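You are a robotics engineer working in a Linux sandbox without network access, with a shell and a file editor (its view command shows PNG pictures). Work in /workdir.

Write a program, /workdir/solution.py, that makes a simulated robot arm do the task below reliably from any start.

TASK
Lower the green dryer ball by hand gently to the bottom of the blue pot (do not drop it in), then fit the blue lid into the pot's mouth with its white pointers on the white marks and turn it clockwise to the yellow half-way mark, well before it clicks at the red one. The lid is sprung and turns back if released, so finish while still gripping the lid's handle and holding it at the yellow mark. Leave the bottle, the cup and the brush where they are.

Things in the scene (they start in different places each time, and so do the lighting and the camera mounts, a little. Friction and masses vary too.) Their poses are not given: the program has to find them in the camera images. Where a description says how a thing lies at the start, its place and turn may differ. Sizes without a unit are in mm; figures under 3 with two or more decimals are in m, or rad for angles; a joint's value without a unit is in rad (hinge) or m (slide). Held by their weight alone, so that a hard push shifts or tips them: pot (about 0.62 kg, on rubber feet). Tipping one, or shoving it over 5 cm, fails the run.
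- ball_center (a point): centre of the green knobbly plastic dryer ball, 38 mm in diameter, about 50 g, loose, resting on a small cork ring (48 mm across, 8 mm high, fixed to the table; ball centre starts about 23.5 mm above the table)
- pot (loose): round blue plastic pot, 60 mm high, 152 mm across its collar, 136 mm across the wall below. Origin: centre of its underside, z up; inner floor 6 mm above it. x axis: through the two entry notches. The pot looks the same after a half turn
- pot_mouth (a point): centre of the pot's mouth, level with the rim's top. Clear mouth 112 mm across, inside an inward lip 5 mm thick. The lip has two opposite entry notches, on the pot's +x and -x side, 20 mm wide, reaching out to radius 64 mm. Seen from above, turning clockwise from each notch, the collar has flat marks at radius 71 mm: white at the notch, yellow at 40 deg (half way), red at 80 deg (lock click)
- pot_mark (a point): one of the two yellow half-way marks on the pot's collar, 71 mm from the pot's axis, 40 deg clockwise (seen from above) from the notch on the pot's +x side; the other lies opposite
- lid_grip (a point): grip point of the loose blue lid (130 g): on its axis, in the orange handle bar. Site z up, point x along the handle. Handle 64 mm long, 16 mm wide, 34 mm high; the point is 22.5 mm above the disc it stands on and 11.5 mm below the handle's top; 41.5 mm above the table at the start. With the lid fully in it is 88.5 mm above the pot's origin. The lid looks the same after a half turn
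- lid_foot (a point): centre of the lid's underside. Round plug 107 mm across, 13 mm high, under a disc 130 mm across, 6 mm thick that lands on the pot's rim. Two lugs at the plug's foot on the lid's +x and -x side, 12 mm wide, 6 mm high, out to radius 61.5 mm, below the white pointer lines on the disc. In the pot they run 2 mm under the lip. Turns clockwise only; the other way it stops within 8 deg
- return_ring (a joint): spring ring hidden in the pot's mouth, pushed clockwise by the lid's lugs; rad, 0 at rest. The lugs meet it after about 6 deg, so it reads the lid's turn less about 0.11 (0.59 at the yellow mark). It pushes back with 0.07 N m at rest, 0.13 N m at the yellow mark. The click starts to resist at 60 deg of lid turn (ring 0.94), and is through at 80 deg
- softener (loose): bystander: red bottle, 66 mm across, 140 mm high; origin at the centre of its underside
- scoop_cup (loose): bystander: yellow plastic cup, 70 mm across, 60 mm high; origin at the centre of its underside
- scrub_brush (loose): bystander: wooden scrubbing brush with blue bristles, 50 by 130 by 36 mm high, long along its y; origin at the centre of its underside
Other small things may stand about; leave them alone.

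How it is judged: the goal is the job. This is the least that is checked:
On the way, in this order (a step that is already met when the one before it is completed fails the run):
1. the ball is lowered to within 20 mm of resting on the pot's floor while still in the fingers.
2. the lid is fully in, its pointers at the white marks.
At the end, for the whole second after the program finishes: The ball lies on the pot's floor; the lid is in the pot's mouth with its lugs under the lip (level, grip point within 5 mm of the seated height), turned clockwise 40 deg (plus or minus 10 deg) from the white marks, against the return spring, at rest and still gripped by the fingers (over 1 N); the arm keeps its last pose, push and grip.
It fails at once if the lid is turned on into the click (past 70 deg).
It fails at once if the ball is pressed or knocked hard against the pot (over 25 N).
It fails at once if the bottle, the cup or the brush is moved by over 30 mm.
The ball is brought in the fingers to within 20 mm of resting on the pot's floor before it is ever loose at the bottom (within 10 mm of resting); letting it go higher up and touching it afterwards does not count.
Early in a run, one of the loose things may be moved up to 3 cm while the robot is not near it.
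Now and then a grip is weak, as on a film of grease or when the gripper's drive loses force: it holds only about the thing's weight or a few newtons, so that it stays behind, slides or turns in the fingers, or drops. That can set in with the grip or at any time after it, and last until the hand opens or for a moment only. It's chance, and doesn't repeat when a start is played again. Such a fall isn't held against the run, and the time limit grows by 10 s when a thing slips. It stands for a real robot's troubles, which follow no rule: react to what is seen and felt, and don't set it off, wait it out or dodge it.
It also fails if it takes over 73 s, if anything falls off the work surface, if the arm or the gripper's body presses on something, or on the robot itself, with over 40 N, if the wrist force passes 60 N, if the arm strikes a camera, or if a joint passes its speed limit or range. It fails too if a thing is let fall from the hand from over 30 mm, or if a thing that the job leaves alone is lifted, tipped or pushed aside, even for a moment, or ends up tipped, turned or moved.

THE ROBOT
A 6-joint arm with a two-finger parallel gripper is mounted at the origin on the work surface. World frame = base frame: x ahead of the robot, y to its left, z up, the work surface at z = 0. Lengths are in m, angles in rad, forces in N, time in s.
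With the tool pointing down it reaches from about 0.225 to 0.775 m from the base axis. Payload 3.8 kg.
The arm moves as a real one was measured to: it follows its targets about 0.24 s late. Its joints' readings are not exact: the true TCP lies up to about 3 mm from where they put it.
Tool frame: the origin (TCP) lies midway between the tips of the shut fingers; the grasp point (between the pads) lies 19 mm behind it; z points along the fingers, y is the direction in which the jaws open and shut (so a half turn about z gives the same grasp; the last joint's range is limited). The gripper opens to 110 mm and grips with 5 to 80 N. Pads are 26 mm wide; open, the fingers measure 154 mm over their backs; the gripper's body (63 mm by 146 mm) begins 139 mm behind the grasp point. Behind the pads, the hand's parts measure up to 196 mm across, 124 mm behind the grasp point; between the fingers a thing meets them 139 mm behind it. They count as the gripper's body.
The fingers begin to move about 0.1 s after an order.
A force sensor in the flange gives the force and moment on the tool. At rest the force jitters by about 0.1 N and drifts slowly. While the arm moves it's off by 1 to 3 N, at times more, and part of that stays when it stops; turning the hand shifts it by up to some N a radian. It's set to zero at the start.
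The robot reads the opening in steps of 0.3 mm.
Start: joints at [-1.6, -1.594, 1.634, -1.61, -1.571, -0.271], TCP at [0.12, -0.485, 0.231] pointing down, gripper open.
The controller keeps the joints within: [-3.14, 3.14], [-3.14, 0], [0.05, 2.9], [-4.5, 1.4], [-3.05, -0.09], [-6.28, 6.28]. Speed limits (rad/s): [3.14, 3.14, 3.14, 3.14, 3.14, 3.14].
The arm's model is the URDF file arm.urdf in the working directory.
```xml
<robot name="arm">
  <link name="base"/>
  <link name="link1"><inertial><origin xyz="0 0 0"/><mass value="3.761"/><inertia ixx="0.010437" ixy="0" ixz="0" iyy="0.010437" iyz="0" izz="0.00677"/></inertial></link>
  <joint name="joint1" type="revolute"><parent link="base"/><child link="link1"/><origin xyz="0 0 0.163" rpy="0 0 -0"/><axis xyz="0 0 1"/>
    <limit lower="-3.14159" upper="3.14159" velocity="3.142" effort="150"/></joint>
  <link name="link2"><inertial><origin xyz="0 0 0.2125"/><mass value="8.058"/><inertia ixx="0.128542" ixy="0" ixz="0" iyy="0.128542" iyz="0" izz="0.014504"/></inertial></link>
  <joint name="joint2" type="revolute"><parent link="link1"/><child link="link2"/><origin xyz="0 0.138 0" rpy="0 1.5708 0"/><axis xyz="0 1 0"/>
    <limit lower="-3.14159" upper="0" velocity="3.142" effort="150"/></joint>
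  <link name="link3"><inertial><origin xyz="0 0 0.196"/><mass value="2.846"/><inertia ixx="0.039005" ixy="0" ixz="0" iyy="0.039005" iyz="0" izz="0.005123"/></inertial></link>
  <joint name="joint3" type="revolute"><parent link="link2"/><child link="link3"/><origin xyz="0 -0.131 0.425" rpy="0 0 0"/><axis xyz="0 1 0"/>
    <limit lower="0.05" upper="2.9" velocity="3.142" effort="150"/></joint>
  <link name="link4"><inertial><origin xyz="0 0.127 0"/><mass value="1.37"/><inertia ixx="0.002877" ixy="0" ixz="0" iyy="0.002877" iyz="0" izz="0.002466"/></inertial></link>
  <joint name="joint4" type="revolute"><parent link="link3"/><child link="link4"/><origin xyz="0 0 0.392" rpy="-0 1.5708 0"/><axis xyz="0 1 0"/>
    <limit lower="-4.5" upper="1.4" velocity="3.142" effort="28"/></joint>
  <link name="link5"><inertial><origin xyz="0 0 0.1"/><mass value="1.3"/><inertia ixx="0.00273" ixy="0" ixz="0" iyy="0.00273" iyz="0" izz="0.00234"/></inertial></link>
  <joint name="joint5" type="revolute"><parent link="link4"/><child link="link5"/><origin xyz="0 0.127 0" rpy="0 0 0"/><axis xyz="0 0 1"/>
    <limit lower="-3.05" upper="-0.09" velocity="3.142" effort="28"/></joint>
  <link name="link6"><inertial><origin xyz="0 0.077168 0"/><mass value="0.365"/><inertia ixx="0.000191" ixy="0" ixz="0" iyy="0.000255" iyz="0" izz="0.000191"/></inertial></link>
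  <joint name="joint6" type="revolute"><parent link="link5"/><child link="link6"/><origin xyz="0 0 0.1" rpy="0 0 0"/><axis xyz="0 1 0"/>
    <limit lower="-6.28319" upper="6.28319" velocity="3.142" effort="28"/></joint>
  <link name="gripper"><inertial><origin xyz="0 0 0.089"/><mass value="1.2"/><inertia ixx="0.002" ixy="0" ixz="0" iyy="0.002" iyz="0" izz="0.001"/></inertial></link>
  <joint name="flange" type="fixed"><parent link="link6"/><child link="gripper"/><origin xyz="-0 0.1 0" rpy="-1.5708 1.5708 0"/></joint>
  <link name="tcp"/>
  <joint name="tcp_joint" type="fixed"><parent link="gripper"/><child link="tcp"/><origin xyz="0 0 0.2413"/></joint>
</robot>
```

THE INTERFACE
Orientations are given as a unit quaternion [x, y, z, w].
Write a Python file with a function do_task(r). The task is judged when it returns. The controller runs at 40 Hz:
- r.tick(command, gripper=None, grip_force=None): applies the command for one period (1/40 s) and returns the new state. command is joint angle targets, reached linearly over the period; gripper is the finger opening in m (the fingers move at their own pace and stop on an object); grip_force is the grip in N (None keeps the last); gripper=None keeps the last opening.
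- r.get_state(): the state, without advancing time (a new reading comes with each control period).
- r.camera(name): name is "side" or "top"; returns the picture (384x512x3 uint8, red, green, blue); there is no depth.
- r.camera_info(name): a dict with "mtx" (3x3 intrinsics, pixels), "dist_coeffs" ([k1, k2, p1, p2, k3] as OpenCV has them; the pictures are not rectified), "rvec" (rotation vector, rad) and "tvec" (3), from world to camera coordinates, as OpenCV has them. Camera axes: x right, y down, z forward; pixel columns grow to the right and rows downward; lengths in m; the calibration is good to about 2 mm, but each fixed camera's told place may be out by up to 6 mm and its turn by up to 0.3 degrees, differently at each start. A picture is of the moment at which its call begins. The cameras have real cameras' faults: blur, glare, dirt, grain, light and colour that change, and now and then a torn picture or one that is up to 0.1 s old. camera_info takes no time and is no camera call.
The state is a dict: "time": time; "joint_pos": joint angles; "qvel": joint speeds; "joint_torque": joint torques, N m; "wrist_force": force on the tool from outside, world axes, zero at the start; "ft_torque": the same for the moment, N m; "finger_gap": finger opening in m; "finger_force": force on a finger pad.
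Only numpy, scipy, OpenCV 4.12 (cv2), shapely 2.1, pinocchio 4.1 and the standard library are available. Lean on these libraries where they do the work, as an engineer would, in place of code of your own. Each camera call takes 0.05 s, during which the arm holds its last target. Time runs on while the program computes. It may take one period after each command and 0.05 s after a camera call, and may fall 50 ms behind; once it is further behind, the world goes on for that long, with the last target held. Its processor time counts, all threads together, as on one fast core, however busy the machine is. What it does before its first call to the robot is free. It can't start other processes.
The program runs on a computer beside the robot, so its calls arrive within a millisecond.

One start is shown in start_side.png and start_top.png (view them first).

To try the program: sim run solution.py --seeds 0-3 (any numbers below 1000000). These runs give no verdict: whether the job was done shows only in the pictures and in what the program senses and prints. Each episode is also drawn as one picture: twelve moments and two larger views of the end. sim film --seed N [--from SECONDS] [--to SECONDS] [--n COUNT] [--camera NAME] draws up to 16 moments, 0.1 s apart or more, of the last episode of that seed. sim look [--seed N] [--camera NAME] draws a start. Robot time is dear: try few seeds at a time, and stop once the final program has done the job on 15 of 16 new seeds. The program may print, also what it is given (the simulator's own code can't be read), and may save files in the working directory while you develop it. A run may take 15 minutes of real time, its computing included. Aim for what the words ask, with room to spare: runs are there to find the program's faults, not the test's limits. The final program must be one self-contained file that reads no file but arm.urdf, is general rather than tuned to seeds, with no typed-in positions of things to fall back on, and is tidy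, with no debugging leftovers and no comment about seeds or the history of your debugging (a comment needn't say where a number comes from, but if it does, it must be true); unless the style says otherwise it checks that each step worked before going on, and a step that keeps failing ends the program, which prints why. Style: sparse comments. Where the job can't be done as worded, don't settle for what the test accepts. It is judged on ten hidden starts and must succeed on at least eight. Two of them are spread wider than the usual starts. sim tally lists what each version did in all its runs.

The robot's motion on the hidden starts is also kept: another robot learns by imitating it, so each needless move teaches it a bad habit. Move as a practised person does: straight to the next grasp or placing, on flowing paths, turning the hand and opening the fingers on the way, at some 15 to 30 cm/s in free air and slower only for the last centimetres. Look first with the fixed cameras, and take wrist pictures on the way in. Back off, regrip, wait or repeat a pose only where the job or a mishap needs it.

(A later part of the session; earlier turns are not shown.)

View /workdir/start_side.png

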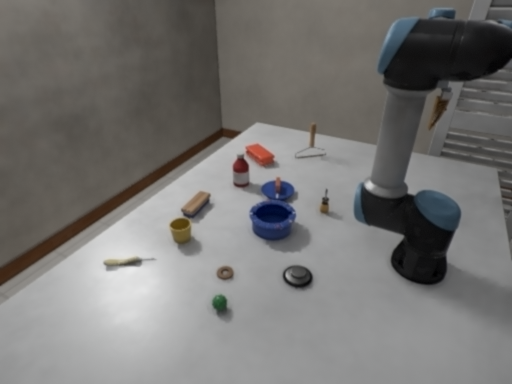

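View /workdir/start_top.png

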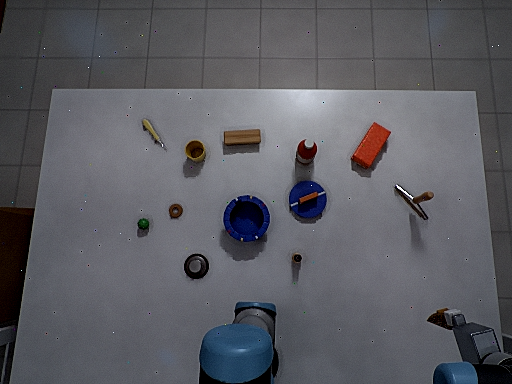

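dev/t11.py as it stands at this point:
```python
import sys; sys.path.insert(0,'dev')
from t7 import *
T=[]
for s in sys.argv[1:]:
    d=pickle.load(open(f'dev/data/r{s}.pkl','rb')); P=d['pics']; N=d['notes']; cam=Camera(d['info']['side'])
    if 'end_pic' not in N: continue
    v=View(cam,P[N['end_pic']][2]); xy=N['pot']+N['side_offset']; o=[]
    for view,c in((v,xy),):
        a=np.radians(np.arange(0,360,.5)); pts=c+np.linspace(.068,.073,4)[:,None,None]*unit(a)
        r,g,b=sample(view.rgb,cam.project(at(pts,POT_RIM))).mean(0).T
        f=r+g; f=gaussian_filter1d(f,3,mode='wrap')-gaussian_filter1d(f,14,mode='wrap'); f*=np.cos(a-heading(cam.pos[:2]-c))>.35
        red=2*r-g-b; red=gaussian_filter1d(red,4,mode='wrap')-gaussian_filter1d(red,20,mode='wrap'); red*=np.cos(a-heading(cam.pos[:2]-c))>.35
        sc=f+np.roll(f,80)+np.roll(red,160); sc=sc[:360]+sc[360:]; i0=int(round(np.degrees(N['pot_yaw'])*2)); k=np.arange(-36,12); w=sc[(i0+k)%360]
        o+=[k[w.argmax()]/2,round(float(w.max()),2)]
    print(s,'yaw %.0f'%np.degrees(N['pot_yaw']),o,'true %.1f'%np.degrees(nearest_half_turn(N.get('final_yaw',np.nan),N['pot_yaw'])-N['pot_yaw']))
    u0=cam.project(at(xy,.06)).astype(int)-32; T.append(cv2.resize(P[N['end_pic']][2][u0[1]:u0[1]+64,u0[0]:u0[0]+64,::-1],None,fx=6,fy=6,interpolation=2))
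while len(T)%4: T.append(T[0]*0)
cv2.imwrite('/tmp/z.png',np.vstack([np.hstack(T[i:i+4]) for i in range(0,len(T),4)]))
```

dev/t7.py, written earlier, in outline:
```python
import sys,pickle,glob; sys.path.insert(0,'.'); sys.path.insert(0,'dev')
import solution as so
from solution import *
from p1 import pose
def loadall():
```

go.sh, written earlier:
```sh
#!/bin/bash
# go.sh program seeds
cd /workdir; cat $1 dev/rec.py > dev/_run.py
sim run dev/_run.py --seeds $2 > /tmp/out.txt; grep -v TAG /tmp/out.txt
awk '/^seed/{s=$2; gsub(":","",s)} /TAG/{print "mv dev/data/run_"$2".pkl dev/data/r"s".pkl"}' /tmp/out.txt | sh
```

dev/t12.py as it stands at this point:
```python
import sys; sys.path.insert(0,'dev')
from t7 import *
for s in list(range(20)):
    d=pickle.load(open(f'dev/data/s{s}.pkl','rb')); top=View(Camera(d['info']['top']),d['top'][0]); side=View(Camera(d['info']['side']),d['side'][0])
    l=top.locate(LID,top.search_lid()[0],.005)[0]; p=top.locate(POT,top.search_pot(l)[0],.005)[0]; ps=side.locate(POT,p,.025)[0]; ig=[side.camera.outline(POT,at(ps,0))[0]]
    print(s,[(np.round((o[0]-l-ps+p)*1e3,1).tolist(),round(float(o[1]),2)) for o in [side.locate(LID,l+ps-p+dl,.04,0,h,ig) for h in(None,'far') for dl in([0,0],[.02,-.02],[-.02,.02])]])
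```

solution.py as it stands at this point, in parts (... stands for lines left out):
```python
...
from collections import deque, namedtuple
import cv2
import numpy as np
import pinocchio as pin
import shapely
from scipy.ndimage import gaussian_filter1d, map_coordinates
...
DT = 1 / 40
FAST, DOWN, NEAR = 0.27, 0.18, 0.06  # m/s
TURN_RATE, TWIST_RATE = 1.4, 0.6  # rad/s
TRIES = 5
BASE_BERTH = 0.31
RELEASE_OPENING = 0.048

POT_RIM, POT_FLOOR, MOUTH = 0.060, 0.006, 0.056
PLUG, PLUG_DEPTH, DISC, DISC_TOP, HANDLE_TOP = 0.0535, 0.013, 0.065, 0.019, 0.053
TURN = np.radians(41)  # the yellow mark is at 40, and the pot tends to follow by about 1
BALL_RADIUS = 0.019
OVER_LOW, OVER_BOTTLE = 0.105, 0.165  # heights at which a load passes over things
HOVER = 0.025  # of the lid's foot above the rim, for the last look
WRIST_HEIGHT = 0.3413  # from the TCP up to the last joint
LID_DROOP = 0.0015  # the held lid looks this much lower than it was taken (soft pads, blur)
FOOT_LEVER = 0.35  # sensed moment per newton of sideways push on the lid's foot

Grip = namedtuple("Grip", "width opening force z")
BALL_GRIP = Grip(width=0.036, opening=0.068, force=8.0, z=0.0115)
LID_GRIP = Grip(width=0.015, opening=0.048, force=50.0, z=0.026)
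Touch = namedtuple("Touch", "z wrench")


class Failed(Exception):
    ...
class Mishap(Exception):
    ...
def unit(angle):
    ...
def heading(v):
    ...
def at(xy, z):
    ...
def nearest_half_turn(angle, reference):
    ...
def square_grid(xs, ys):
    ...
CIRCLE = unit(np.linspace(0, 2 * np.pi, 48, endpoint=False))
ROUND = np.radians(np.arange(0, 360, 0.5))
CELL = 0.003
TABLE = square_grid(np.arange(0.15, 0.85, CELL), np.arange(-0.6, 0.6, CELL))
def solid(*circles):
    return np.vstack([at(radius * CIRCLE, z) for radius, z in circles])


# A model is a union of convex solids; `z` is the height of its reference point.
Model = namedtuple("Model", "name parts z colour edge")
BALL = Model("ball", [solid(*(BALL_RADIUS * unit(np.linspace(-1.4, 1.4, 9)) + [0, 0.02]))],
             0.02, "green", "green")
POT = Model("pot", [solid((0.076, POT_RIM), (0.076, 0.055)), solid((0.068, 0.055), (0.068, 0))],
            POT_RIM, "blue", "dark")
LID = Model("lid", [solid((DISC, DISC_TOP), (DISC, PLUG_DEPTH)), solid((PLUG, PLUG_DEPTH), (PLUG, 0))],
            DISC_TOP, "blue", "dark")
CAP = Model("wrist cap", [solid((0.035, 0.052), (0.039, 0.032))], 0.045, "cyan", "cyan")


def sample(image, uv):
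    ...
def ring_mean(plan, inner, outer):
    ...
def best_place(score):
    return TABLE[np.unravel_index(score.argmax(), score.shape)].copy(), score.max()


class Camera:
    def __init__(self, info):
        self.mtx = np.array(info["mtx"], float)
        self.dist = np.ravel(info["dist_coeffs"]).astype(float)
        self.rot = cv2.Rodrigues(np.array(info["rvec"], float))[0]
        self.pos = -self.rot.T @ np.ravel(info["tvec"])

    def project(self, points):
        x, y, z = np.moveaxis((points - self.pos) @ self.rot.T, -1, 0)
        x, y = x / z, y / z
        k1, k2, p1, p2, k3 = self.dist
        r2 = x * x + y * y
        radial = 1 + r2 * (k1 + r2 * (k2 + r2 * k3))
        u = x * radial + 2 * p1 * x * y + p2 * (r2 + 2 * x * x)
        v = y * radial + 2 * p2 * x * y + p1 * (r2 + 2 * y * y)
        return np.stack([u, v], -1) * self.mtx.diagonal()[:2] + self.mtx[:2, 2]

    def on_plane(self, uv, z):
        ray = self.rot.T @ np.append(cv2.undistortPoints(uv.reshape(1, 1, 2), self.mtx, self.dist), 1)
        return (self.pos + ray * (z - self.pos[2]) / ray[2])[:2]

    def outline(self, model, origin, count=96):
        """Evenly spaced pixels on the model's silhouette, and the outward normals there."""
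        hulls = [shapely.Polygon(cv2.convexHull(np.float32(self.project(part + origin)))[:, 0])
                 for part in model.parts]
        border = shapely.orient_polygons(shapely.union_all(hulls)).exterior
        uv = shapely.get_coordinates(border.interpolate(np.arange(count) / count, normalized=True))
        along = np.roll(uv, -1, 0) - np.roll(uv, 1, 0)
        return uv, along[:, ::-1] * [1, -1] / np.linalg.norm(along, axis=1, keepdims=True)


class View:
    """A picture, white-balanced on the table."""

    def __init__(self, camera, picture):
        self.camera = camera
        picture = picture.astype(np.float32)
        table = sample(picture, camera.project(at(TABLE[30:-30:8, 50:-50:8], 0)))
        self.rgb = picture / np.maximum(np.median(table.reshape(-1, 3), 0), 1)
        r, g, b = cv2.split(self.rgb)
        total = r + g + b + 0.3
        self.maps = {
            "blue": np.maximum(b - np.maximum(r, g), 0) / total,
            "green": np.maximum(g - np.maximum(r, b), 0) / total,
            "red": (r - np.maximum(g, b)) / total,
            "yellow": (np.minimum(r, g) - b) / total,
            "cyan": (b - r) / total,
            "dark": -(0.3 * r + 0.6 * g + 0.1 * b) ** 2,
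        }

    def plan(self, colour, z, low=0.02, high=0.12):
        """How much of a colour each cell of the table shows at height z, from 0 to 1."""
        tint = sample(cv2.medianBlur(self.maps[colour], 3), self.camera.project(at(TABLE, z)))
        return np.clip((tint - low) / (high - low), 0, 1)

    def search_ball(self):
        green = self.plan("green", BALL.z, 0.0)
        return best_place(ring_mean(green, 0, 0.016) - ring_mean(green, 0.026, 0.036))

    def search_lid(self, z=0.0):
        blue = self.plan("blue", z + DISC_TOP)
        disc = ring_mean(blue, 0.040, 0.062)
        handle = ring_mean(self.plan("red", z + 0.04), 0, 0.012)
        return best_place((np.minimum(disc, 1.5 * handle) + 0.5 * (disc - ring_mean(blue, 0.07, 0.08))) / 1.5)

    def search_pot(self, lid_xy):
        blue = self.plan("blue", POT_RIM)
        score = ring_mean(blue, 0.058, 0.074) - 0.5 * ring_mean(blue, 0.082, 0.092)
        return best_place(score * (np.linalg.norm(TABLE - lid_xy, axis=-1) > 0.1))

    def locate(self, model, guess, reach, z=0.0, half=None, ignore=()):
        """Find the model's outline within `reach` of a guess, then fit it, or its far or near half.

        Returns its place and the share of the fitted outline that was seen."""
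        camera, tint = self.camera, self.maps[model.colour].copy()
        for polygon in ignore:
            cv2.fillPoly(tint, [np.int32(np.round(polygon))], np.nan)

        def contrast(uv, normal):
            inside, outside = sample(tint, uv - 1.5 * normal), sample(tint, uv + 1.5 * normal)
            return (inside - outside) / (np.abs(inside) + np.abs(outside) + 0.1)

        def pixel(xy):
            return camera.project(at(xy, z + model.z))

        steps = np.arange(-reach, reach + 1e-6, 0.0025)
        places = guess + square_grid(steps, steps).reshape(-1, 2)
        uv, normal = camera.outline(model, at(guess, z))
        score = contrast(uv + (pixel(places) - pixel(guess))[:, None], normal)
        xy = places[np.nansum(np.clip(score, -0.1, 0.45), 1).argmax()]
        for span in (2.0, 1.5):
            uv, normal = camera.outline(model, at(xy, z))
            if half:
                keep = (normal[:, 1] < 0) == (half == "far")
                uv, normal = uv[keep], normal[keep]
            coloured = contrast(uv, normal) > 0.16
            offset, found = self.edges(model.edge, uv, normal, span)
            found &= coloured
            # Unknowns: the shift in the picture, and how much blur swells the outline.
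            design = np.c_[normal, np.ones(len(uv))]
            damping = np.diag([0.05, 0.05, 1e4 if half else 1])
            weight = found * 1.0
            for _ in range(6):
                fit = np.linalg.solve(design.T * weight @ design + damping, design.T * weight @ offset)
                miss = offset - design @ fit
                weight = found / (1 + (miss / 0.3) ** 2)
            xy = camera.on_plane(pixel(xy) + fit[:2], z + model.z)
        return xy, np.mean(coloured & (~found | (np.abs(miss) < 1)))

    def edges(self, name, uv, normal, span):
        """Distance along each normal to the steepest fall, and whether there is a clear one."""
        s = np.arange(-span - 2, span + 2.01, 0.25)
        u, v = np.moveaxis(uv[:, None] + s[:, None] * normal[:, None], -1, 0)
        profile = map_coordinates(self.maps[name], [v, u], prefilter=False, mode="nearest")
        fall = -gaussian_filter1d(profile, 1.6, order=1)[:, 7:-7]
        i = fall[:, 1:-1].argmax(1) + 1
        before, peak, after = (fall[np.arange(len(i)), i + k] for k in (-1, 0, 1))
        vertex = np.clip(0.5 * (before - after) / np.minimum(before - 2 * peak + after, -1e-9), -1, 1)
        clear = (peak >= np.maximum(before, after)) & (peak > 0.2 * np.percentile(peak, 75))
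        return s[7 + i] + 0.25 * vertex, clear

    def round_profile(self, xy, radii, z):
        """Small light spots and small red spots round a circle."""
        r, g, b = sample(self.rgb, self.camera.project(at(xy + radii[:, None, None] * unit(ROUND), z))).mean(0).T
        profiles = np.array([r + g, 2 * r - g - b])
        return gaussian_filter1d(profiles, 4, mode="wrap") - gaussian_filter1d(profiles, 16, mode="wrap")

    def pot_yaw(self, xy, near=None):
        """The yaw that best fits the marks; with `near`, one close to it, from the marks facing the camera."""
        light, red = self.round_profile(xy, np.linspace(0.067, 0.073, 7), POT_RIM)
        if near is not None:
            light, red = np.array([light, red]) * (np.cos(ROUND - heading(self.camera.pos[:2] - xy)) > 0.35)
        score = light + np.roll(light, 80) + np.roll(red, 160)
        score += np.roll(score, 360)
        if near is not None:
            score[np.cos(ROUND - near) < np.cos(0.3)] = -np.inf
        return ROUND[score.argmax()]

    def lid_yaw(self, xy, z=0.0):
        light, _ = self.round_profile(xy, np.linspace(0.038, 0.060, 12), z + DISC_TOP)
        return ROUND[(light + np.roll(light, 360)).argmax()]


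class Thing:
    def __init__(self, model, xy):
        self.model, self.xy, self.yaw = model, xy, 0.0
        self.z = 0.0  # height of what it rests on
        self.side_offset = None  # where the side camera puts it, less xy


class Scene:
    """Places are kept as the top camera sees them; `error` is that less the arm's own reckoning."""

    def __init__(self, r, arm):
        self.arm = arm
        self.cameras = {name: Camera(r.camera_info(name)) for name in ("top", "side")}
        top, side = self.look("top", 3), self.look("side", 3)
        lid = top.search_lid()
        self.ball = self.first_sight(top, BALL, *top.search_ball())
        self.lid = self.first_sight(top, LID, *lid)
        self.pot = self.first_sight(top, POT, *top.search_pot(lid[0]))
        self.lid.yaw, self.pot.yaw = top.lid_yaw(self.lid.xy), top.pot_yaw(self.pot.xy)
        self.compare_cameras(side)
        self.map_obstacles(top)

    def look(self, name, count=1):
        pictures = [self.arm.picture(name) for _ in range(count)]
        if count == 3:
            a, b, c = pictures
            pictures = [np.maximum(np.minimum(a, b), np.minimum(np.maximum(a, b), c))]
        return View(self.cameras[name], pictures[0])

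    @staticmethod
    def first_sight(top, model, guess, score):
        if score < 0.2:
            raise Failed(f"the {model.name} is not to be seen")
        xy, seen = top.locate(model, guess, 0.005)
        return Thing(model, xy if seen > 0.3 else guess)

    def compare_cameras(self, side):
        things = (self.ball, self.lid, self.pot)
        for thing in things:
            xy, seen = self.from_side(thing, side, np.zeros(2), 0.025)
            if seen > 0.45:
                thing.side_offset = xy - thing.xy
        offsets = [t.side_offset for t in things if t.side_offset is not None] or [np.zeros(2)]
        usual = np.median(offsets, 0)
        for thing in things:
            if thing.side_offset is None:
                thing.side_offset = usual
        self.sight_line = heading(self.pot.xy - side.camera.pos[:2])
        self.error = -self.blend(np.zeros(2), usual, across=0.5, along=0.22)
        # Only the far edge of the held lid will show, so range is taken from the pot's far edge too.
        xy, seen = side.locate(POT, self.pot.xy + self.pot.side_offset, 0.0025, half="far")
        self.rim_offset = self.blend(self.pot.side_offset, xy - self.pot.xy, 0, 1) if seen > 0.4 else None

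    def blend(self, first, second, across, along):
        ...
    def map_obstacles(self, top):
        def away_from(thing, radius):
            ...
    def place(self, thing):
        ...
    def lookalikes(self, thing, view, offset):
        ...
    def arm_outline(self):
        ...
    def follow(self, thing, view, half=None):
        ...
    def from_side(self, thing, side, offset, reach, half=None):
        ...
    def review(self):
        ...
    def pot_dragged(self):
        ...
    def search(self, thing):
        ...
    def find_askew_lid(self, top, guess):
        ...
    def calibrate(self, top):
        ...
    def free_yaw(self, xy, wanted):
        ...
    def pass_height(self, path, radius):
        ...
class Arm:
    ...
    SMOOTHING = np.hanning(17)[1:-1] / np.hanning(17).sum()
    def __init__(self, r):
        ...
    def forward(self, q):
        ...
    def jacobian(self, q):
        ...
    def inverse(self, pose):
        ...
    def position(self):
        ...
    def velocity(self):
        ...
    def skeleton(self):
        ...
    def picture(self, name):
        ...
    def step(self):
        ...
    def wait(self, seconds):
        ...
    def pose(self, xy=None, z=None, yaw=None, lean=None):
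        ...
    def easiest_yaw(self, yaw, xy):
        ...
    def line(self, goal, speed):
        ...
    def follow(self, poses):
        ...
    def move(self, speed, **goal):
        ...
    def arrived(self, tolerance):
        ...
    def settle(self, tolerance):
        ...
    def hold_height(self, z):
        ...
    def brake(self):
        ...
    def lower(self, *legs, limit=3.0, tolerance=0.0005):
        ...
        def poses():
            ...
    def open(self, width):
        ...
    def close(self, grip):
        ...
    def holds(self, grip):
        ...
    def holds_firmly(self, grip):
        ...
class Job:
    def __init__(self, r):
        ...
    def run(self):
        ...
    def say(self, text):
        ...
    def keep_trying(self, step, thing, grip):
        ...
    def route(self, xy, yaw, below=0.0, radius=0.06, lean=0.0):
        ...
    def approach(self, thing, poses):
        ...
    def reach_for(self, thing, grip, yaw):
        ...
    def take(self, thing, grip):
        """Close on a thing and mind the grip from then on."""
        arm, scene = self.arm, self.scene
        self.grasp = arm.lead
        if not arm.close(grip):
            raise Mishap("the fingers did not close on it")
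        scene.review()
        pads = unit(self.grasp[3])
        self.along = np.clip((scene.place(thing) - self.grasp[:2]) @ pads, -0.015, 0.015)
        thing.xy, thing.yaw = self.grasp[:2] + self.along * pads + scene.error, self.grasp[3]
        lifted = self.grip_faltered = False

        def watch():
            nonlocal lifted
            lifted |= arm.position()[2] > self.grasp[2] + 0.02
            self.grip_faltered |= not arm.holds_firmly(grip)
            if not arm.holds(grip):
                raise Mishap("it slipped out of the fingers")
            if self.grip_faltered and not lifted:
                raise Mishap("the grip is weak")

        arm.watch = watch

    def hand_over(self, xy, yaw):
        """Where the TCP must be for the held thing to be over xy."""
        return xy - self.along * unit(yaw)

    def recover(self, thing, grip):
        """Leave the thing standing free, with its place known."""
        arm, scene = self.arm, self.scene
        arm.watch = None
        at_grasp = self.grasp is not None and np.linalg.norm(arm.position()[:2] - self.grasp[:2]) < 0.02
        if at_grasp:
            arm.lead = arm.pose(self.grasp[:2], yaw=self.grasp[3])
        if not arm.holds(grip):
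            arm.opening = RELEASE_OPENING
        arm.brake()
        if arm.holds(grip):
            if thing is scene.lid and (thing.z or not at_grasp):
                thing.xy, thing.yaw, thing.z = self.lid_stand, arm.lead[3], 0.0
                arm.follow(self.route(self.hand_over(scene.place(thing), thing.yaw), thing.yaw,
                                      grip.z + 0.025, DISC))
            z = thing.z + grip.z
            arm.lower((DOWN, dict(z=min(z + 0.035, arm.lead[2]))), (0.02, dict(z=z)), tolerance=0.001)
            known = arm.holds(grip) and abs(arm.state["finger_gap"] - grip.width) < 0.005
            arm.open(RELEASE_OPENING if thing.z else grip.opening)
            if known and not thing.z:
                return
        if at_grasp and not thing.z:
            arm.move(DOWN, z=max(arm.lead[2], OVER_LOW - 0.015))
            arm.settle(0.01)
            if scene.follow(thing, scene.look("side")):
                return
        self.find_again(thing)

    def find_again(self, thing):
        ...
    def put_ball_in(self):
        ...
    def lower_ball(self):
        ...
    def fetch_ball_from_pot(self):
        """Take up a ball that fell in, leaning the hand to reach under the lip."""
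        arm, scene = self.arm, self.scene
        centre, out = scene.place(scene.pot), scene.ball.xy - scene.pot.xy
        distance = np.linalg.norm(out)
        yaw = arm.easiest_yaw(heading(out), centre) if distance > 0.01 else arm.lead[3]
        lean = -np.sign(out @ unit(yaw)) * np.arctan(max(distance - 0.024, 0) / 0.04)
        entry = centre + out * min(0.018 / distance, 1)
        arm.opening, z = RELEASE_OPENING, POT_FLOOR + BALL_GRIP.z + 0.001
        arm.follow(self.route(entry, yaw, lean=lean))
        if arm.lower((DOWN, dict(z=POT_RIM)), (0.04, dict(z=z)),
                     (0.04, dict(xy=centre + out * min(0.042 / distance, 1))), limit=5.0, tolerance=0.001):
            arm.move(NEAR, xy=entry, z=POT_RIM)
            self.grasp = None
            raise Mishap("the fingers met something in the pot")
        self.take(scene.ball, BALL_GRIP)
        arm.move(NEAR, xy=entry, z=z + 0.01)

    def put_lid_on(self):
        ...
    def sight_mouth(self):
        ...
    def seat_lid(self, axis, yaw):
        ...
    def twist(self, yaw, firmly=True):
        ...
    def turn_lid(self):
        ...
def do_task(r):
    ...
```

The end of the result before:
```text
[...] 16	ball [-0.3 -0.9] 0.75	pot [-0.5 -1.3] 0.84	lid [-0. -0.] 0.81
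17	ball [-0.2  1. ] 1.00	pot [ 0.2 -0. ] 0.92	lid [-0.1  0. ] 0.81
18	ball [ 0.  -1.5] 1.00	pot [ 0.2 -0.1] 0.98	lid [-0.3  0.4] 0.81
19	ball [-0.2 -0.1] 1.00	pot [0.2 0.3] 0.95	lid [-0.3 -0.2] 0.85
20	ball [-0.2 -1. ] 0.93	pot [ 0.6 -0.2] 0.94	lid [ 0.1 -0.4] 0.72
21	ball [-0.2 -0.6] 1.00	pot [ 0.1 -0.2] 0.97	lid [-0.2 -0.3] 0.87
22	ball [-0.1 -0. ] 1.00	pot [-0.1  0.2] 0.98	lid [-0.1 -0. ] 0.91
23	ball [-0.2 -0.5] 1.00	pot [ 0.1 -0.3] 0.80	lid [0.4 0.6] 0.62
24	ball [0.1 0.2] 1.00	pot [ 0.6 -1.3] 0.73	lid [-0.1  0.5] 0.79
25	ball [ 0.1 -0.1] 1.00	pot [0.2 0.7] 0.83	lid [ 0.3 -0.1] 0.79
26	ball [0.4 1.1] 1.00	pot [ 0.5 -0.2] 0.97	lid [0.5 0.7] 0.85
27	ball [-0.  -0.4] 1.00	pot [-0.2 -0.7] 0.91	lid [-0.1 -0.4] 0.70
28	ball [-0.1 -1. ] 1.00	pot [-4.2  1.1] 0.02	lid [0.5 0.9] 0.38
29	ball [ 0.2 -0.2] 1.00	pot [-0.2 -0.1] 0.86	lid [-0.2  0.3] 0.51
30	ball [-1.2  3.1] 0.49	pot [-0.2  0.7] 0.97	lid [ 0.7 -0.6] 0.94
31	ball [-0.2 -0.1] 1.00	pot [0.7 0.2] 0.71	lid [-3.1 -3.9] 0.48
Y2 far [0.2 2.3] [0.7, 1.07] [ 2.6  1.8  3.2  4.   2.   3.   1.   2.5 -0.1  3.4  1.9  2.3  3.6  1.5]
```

```bash
cd /workdir; cat > dev/inject.py <<'E'

_step=Arm.step; _init=Job.__init__; ST={'n':None}
def init(self,r):
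    _init(self,r); ST['job']=self; tick=r.tick
    def tk(c,gripper=None,grip_force=None):
        J=self; a=J.arm; p=a.position(); lid=J.error_at_pot is not None; d=np.linalg.norm(p[:2]-J.scene.place(J.scene.pot))
        if ST['n'] is None and a.watch is not None or (ST['n'] is None and MODE=='twist'):
            fire={'ball_mid':not lid and p[2]>.1 and d<.17,'ball_pot':not lid and d<.02 and p[2]<.1,'ball_wall':not lid and d<.045,'ball_low':not lid and d<.01 and p[2]<.05,
                  'lid_mid':lid and p[2]>.11 and d<.23,'lid_hover':lid and d<.01 and p[2]<.115,'lid_edge':lid and d<.06,'lid_slide':lid and p[2]>.11 and d<.15,'lid_in':lid and d<.01 and p[2]<.083,
                  'twist':lid and d<.01 and p[2]<.077 and abs(a.state['qvel'][5])>.55}[MODE]
            if fire: ST['n']=0; print('  INJECT',MODE,a.state['time'])
        if ST['n'] is not None:
            ST['n']+=1
            if MODE=='twist':
                if gripper>0: ST['n']=999
                elif ST['n']<999: grip_force=5
            elif ST['n']<=(1 if MODE=='lid_slide' else 6): gripper=(.0185 if lid else .042)
        return tick(c,gripper=gripper,grip_force=grip_force)
    r.tick=tk
Job.__init__=init
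E
cat > dev/inj.sh <<'E'
#!/bin/bash
cd /workdir; (cat solution.py; echo "AUDIT=0; MODE='$1'"; cat dev/audit.py dev/inject.py) > dev/p4.py; dev/go.sh dev/p4.py $2 | grep -v -e printed -e ' run$'
E
chmod +x dev/inj.sh; dev/inj.sh ball_mid 32; dev/inj.sh ball_pot 33; dev/inj.sh ball_wall 34; dev/inj.sh lid_mid 35; dev/inj.sh lid_hover 36; dev/inj.sh lid_slide 37; dev/inj.sh twist 38
```

```text
seed 32: ran (28.76 s, 0.38 s of it while the program computed)
  peaks (forces smoothed over 0.04 s; joint_speed as a share of its limit): {'wrist_N': 7.05, 'joint_speed': 0.23}
      1.7 moved pot top [ -7.7 -27.9]
      ball along 3.9
      INJECT ball_mid 5.05
      5.4 s: ball: it slipped out of the fingers
      ball along 2.1
     14.8 s: ball set down in the pot
      lid along -0.5
     25.0 s: lid in at the white marks
     27.1 s: done: holding the lid at the yellow mark
seed 32 drawn, picture: /workdir/pics/film_59_32.png
seed 33: ran (28.09 s, 0.27 s of it while the program computed)
  peaks (forces smoothed over 0.04 s; joint_speed as a share of its limit): {'wrist_N': 7.22, 'joint_speed': 0.31}
      3.0 moved pot top [ 7.5 13.4]
      ball along 4.0
      INJECT ball_pot 6.8583
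      7.2 s: ball: it slipped out of the fingers
      ball along 2.2
     15.4 s: ball set down in the pot
      lid along -0.2
     24.3 s: lid in at the white marks
     26.4 s: done: holding the lid at the yellow mark
seed 33 drawn, picture: /workdir/pics/film_60_33.png
seed 34: ran (24.82 s, 0.25 s of it while the program computed)
  peaks (forces smoothed over 0.04 s; joint_speed as a share of its limit): {'wrist_N': 9.54, 'joint_speed': 0.48}
      4.1 moved pot top [-12.1  13.1]
      ball along -1.5
      INJECT ball_wall 5.4
      5.7 s: ball: it slipped out of the fingers
      ball along 0.0
     14.2 s: ball set down in the pot
      17.0 moved pot top [0.6 5.9]
      lid along -1.0
     21.1 s: lid in at the white marks
     23.1 s: done: holding the lid at the yellow mark
seed 34 drawn, picture: /workdir/pics/film_61_34.png
seed 35: ran (25.9 s, 0.3 s of it while the program computed)
  peaks (forces smoothed over 0.04 s; joint_speed as a share of its limit): {'wrist_N': 10.92, 'joint_speed': 0.25}
      4.7 moved lid top [-16.6  20.8]
      ball along 0.4
      8.8 s: ball set down in the pot
      lid along 1.3
      INJECT lid_mid 13.3167
     13.6 s: lid: it slipped out of the fingers
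      lid along -0.2
     22.1 s: lid in at the white marks
     24.2 s: done: holding the lid at the yellow mark
seed 35 drawn, picture: /workdir/pics/film_62_35.png
seed 36: ran (33.62 s, 0.33 s of it while the program computed)
  peaks (forces smoothed over 0.04 s; joint_speed as a share of its limit): {'wrist_N': 25.46, 'joint_speed': 0.3}
      5.5 moved lid top [-16.3  19.6]
      ball along -0.7
      9.0 s: ball set down in the pot
      lid along 1.2
      INJECT lid_hover 14.6833
     15.1 s: lid: it has shifted in the fingers
      lid along -1.0
     19.6 s: lid: it lay askew and must be taken afresh from the table
      lid along 2.3
     29.9 s: lid in at the white marks
     31.9 s: done: holding the lid at the yellow mark
seed 36 drawn, picture: /workdir/pics/film_63_36.png
seed 37: ran (20.27 s, 0.12 s of it while the program computed)
  peaks (forces smoothed over 0.04 s; joint_speed as a share of its limit): {'wrist_N': 8.5, 'joint_speed': 0.31}
      3.2 moved lid top [-13.2  -9. ]
      ball along 0.1
      8.4 s: ball set down in the pot
      lid along 0.1
      INJECT lid_slide 13.3167
     16.5 s: lid in at the white marks
     18.6 s: done: holding the lid at the yellow mark
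seed 37 drawn, picture: /workdir/pics/film_64_37.png
seed 38: ran (21.79 s, 0.12 s of it while the program computed)
  peaks (forces smoothed over 0.04 s; joint_speed as a share of its limit): {'wrist_N': 8.76, 'joint_speed': 0.27}
      ball along 2.5
      5.1 moved pot top [ 24.8 -10.3]
      7.6 s: ball set down in the pot
      lid along -1.0
     15.3 s: lid in at the white marks
      INJECT twist 15.9167
     15.9 s: lid: the grip is weak, gripping afresh at the white marks
     20.1 s: done: holding the lid at the yellow mark
seed 38 drawn, picture: /workdir/pics/film_65_38.png
```

View /workdir/pics/film_61_34.png

View /workdir/pics/film_63_36.png

```bash
cd /workdir; python3 dev/plot.py 34 4 16; python3 dev/plot.py 36 14 28; python3 dev/t11.py 32 33 34 35 36 37 38
```

View /tmp/plot34.png

View /tmp/plot36.png

View /tmp/z.png

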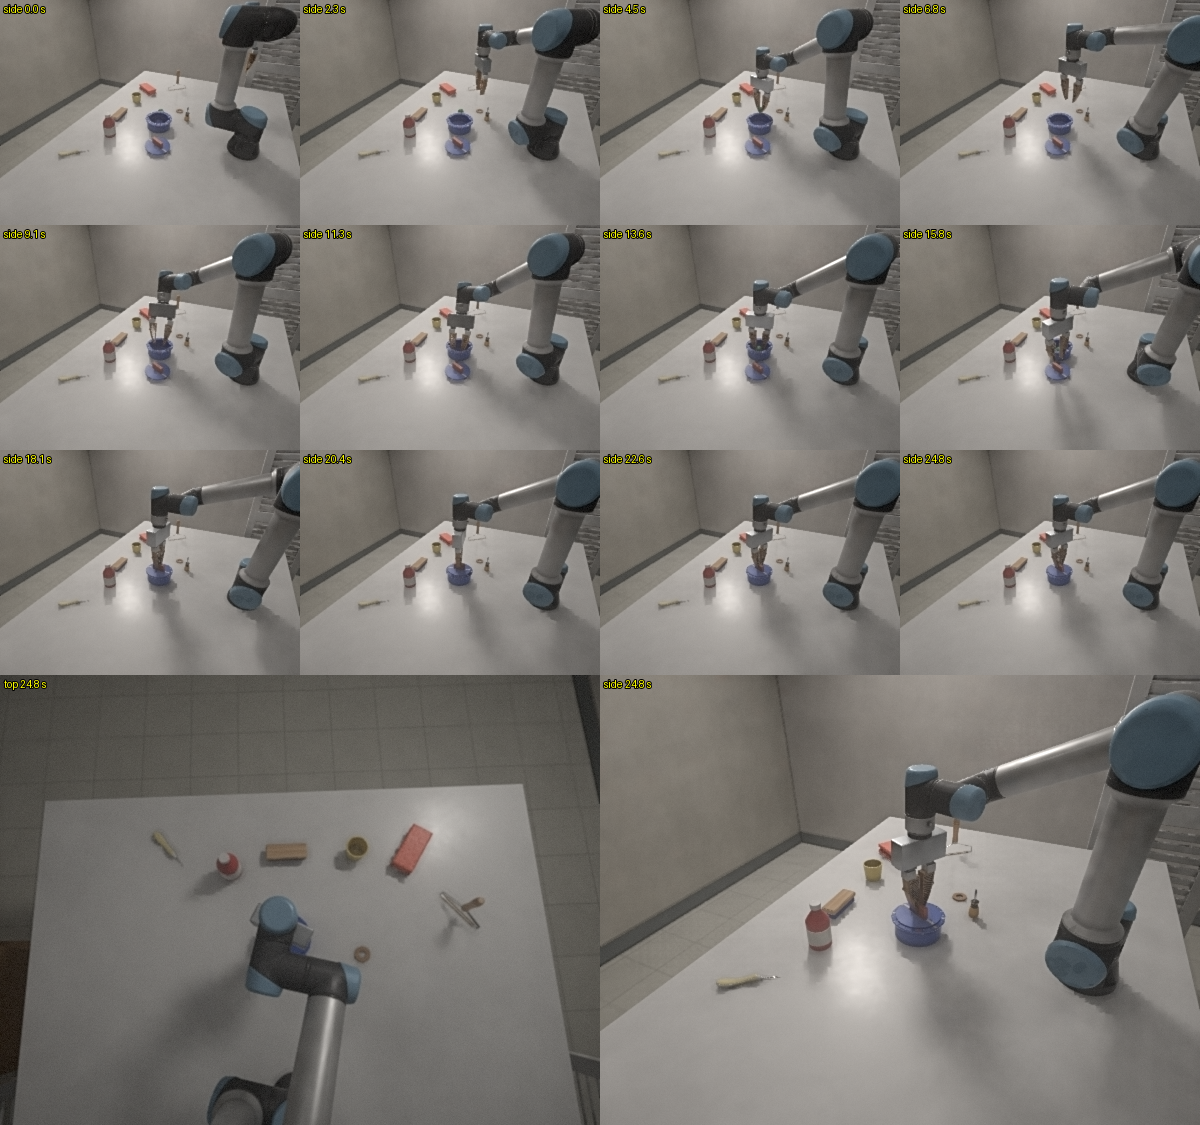

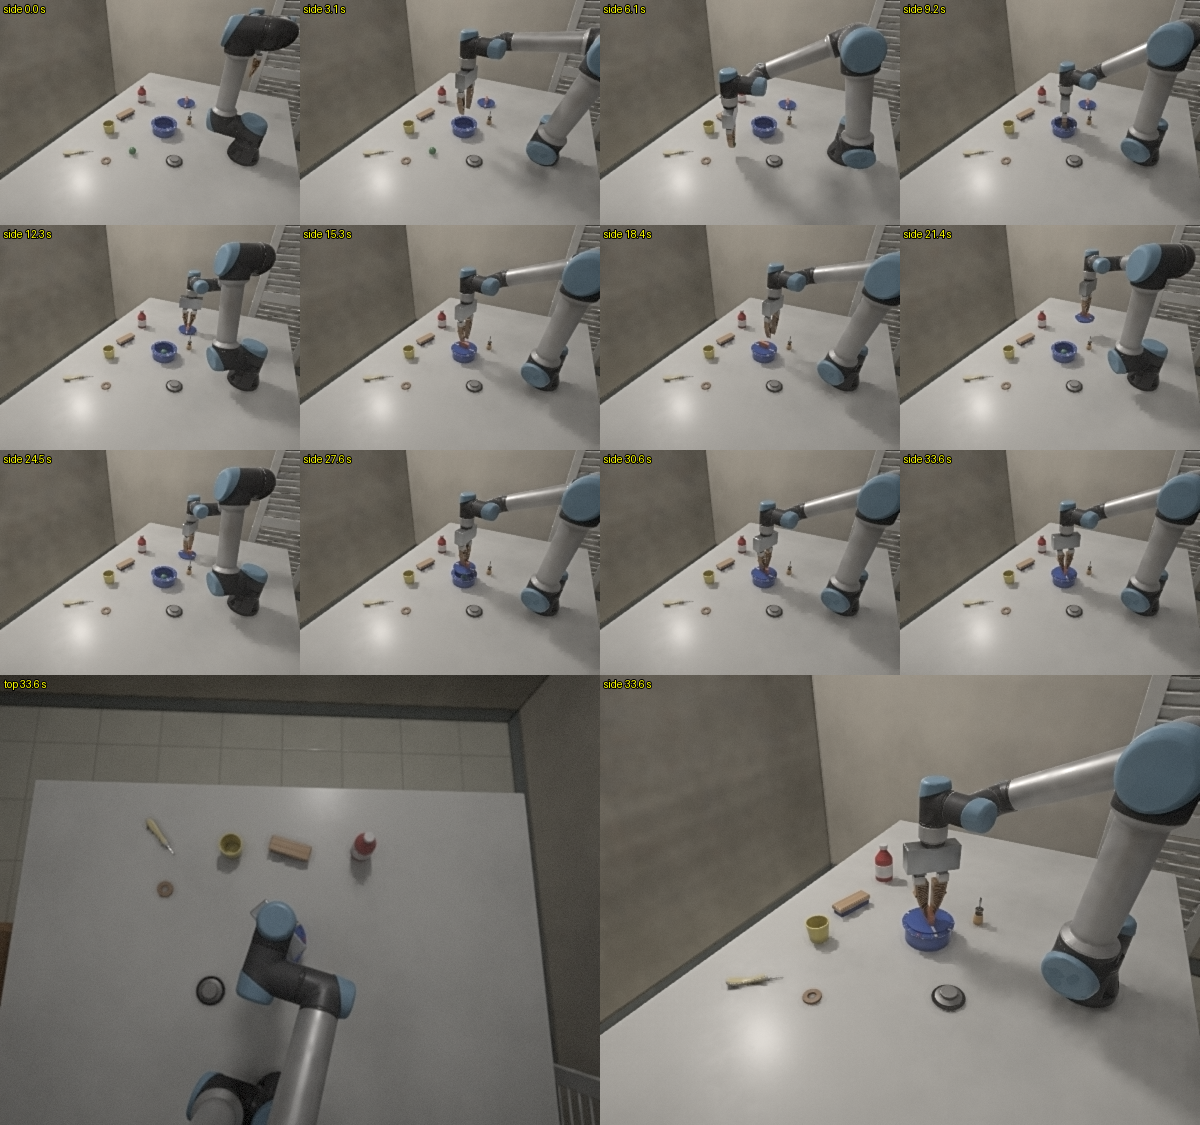

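```text
32 yaw 166 [np.float64(-0.5), 0.69] true nan
33 yaw 160 [np.float64(0.5), 0.73] true nan
34 yaw 12 [np.float64(1.5), 0.24] true nan
35 yaw 36 [np.float64(0.0), 0.29] true nan
36 yaw 172 [np.float64(0.0), 0.58] true nan
37 yaw 16 [np.float64(0.0), 0.44] true nan
38 yaw 11 [np.float64(0.5), 0.14] true nan
```

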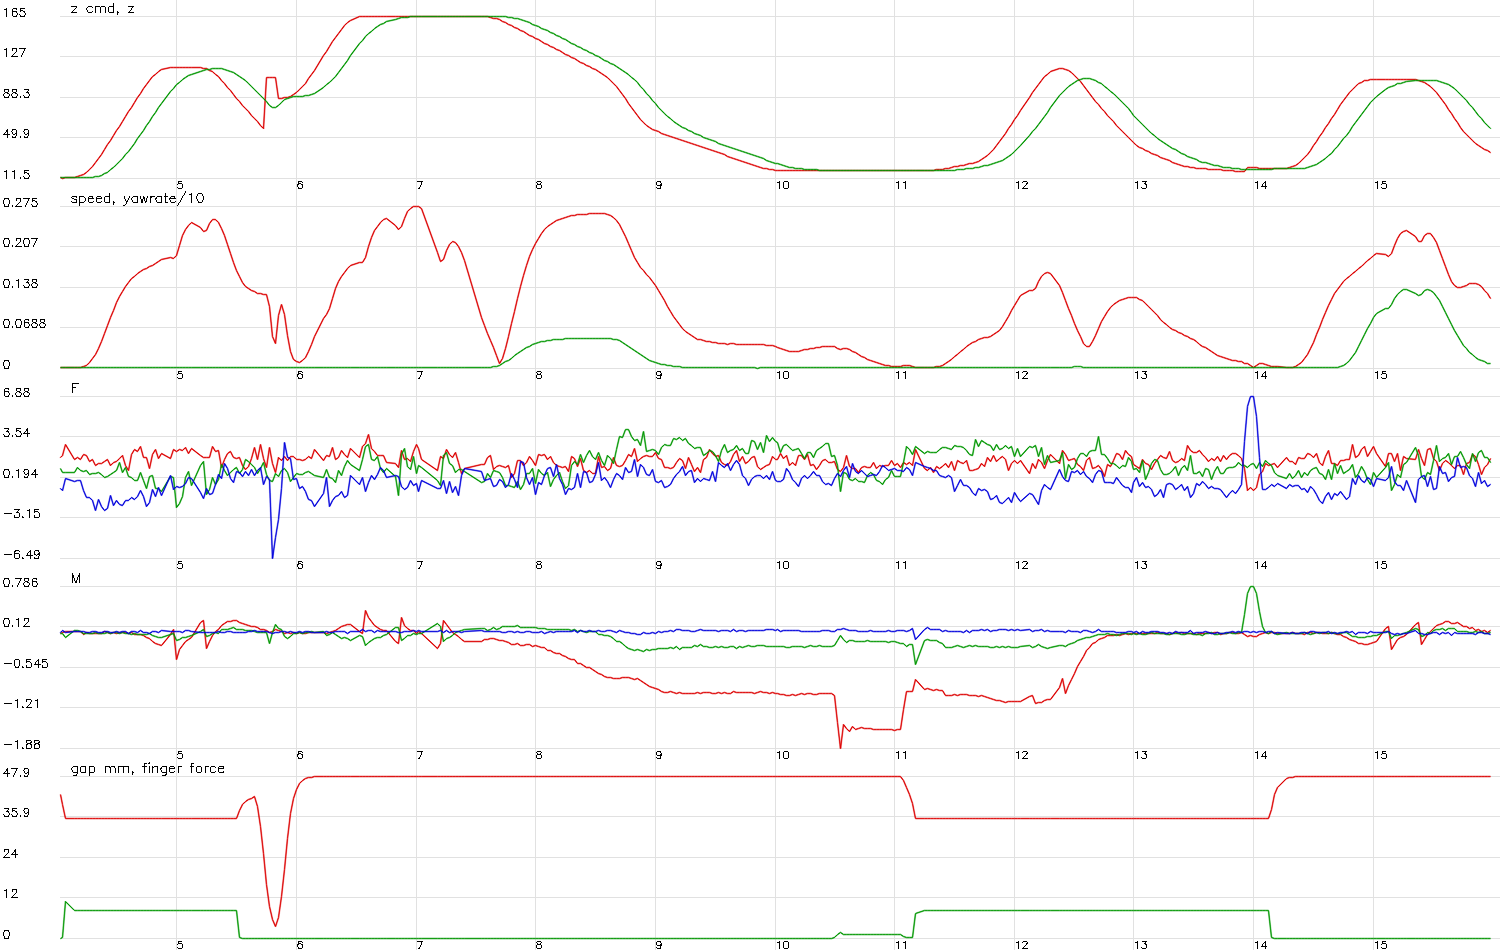

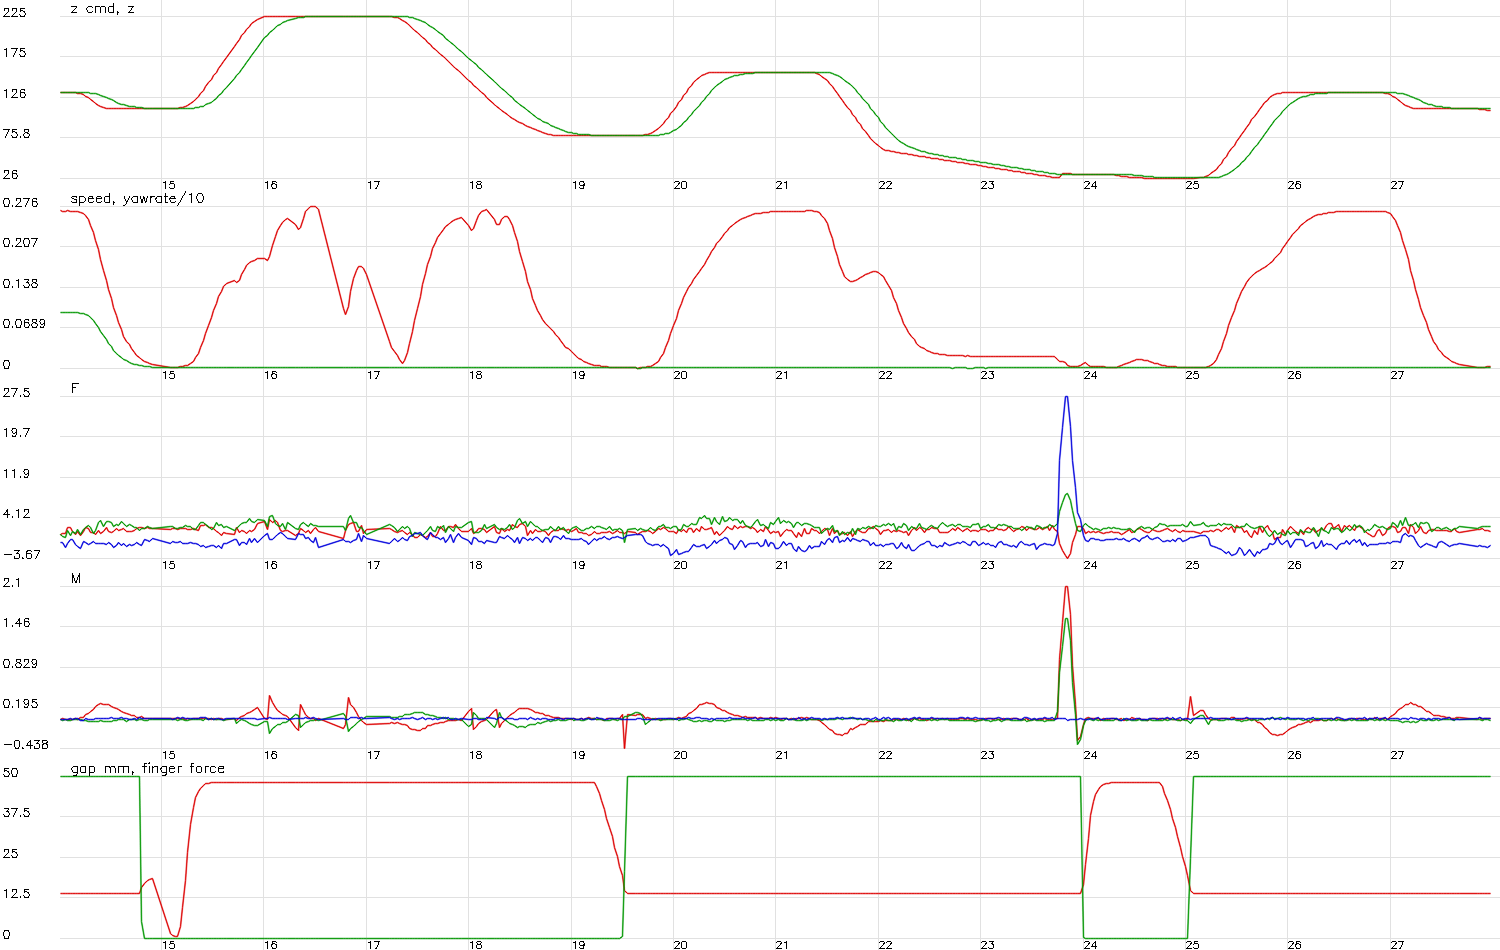

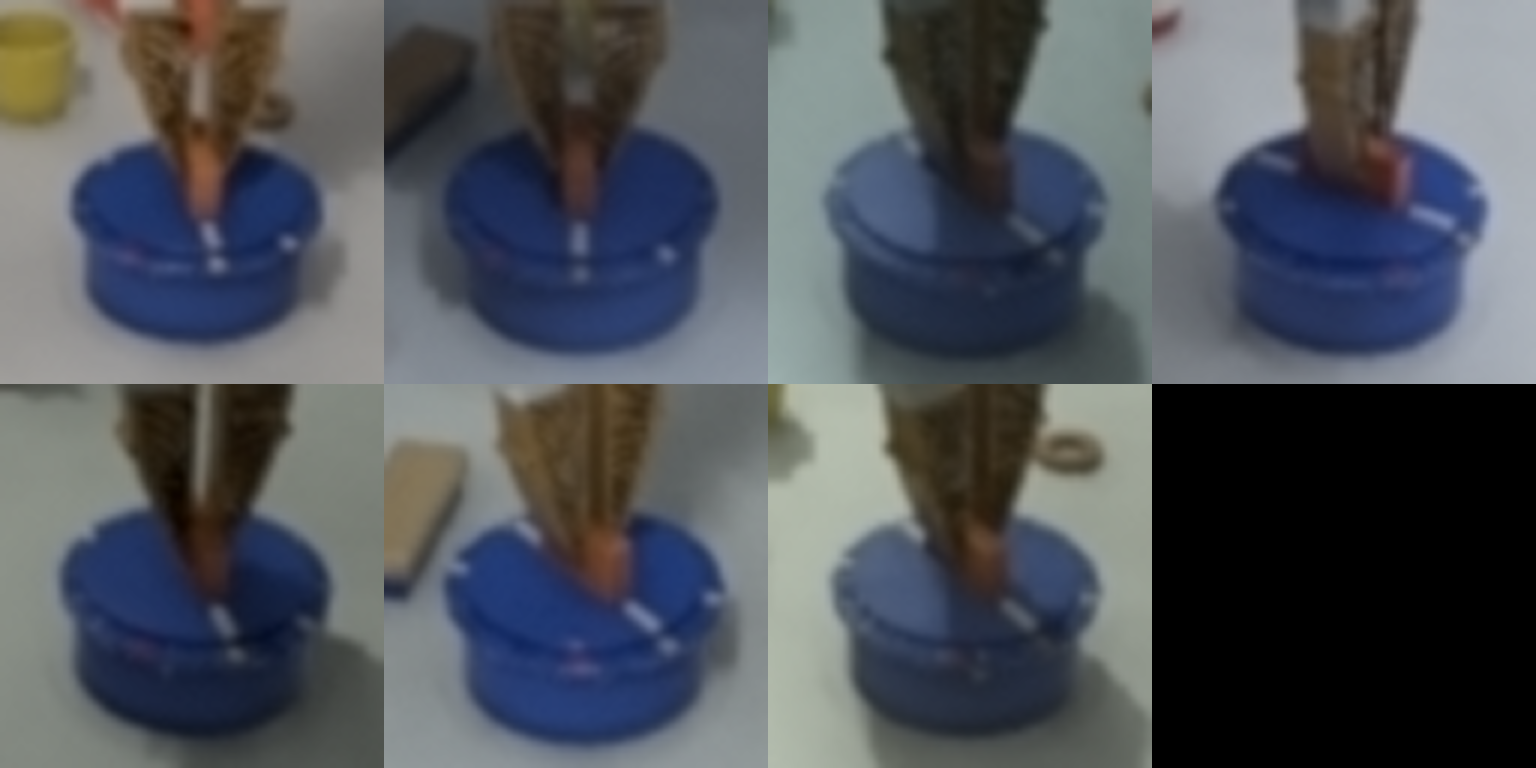

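```bash
cd /workdir; python3 - <<'E'
exec(open('dev/ed.py').read())
rep("min(0.042 / distance, 1)","min(0.037 / distance, 1)")
rep("(0.02, dict(z=z)), tolerance","(0.015, dict(z=z)), tolerance")
between("        lid = top.search_lid()\n","    def look(",'''        lid = top.search_lid()
        self.lid = self.first_sight(top, LID, *lid)
        self.pot = self.first_sight(top, POT, *top.search_pot(lid[0]))
        self.lid.yaw, self.pot.yaw = top.lid_yaw(self.lid.xy), top.pot_yaw(self.pot.xy)
        usual = self.compare_cameras(side)
        guess, score = top.search_ball()
        if score > 0.3:
            self.ball = self.first_sight(top, BALL, guess, score)
            xy, seen = self.from_side(self.ball, side, usual, 0.0125)
            self.ball.side_offset = usual + (xy - self.ball.xy) * (seen > 0.8)
        else:
            self.ball = self.first_sight(side, BALL, *side.search_ball())
            self.ball.xy, self.ball.side_offset = self.ball.xy - usual, usual
        self.map_obstacles(top)

''')
between("    def first_sight","        self.sight_line =",'''    def first_sight(view, model, guess, score):
        if score < 0.2:
            raise Failed(f"the {model.name} is not to be seen")
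        xy, seen = view.locate(model, guess, 0.01)
        return Thing(model, xy if seen > 0.3 else guess)

    def compare_cameras(self, side):
        """Note how the side camera's places differ from the top camera's. Returns the usual difference."""
        offsets = {}
        for thing in (self.lid, self.pot):
            xy, seen = self.from_side(thing, side, np.zeros(2), 0.025)
            if seen > 0.45:
                offsets[thing] = xy - thing.xy
        usual = np.mean(list(offsets.values()) or [np.zeros(2)], 0)
        for thing in (self.lid, self.pot):
            thing.side_offset = offsets.get(thing, usual)
''')
rep("if seen > 0.4 else None\n","if seen > 0.4 else None\n        return usual\n")
rep('"width opening force z")','"width opening force z radius")')
rep("z=0.0115)","z=0.0115, radius=BALL_RADIUS)")
rep("z=0.026)","z=0.026, radius=DISC)")
rep("POT_RIM, POT_FLOOR, MOUTH = 0.060, 0.006, 0.056","POT_RIM, POT_FLOOR, MOUTH, COLLAR = 0.060, 0.006, 0.056, 0.076")
rep("solid((0.076, POT_RIM), (0.076, 0.055))","solid((COLLAR, POT_RIM), (COLLAR, 0.055))")
rep('''        arm.watch = watch
''','''        arm.watch = watch
        away = thing.xy - scene.pot.xy
        under_collar = COLLAR + grip.radius + 0.005 - np.linalg.norm(away)
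        if under_collar > 0 and not thing.z:
            thing.xy = thing.xy + under_collar * unit(heading(away))
            self.grasp = arm.pose(arm.lead[:2] + under_collar * unit(heading(away)))
            arm.move(NEAR, xy=self.grasp[:2], z=grip.z + 0.012)
''')
save()
E
cat > dev/t15.py <<'E'
import sys; sys.path.insert(0,'dev')
from t7 import *
class A:
    def __init__(s,d): s.d=d; s.i={'top':0,'side':0}
    def picture(s,n): s.i[n]+=1; return s.d[n][s.i[n]-1]
    def camera_info(s,n): return s.d['info'][n]
ru=[]
res={}
for s in range(20):
    d=pickle.load(open(f'dev/data/s{s}.pkl','rb')); a=A(d); S=Scene(a,a)
    v=View(S.cameras['top'],d['top'][0]); blue=v.plan('blue',POT_RIM); sc=ring_mean(blue,.058,.074)-.5*ring_mean(blue,.082,.092)
    far=(np.linalg.norm(TABLE-S.pot.xy,axis=-1)>.1)&(np.linalg.norm(TABLE-S.lid.xy,axis=-1)>.1); ru.append(sc[far].max())
    for al in(.6,.75,.85):
      for nm in('ball','lid','pot'):
        th=getattr(S,nm); c=S.cameras['top'].project(at(th.xy,.03))+[5,0]; yy,xx=np.mgrid[:384,:512]; m=(al*np.exp(-(((xx-c[0])**2+(yy-c[1])**2)/(2*16**2))**1.5))[...,None]
        e=dict(d); w=np.median(d['top'][0][150:260,100:400].reshape(-1,3),0); e['top']=[np.uint8(np.clip(i*(1-m)+w*m+np.random.randn(384,512,3)*m*4,0,255)) for i in d['top'][:3]]; a=A(e)
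        try:
            S2=Scene(a,a); t2=getattr(S2,nm); r=[np.linalg.norm(t2.xy-th.xy)*1e3,abs(np.degrees(nearest_half_turn(t2.yaw,th.yaw)-th.yaw))]
        except Failed as x: r=[999,0]
        res.setdefault((al,nm),[]).append(r)
print('runner-up pot score',np.array(ru).max())
for k,r in res.items(): r=np.array(r); print(k,np.sort(r[:,0])[-6:],np.sort(r[:,1])[-3:])
E
python3 dev/t15.py
```

```text
runner-up pot score 0.29785478
(0.6, 'ball') [2.5 3.  3.5 3.7 5.1 7.8] [0. 0. 0.]
(0.6, 'lid') [0.1 0.1 0.2 0.2 0.3 0.3] [0.  0.5 0.5]
(0.6, 'pot') [0.1 0.1 0.1 0.1 0.2 0.2] [0. 0. 0.]
(0.75, 'ball') [5.4 6.1 6.4 6.9 7.8 8.7] [0. 0. 0.]
(0.75, 'lid') [  0.1   0.2   0.2   0.2   0.3 385. ] [ 0.5  0.5 68. ]
(0.75, 'pot') [0.1 0.1 0.1 0.2 0.2 0.2] [0. 0. 0.]
(0.85, 'ball') [5.4 6.1 6.4 6.9 7.8 8.7] [0. 0. 0.]
(0.85, 'lid') [999. 999. 999. 999. 999. 999.] [ 1.  3. 68.]
(0.85, 'pot') [0.1 0.1 0.1 0.2 0.2 0.2] [0. 0. 0.]
```

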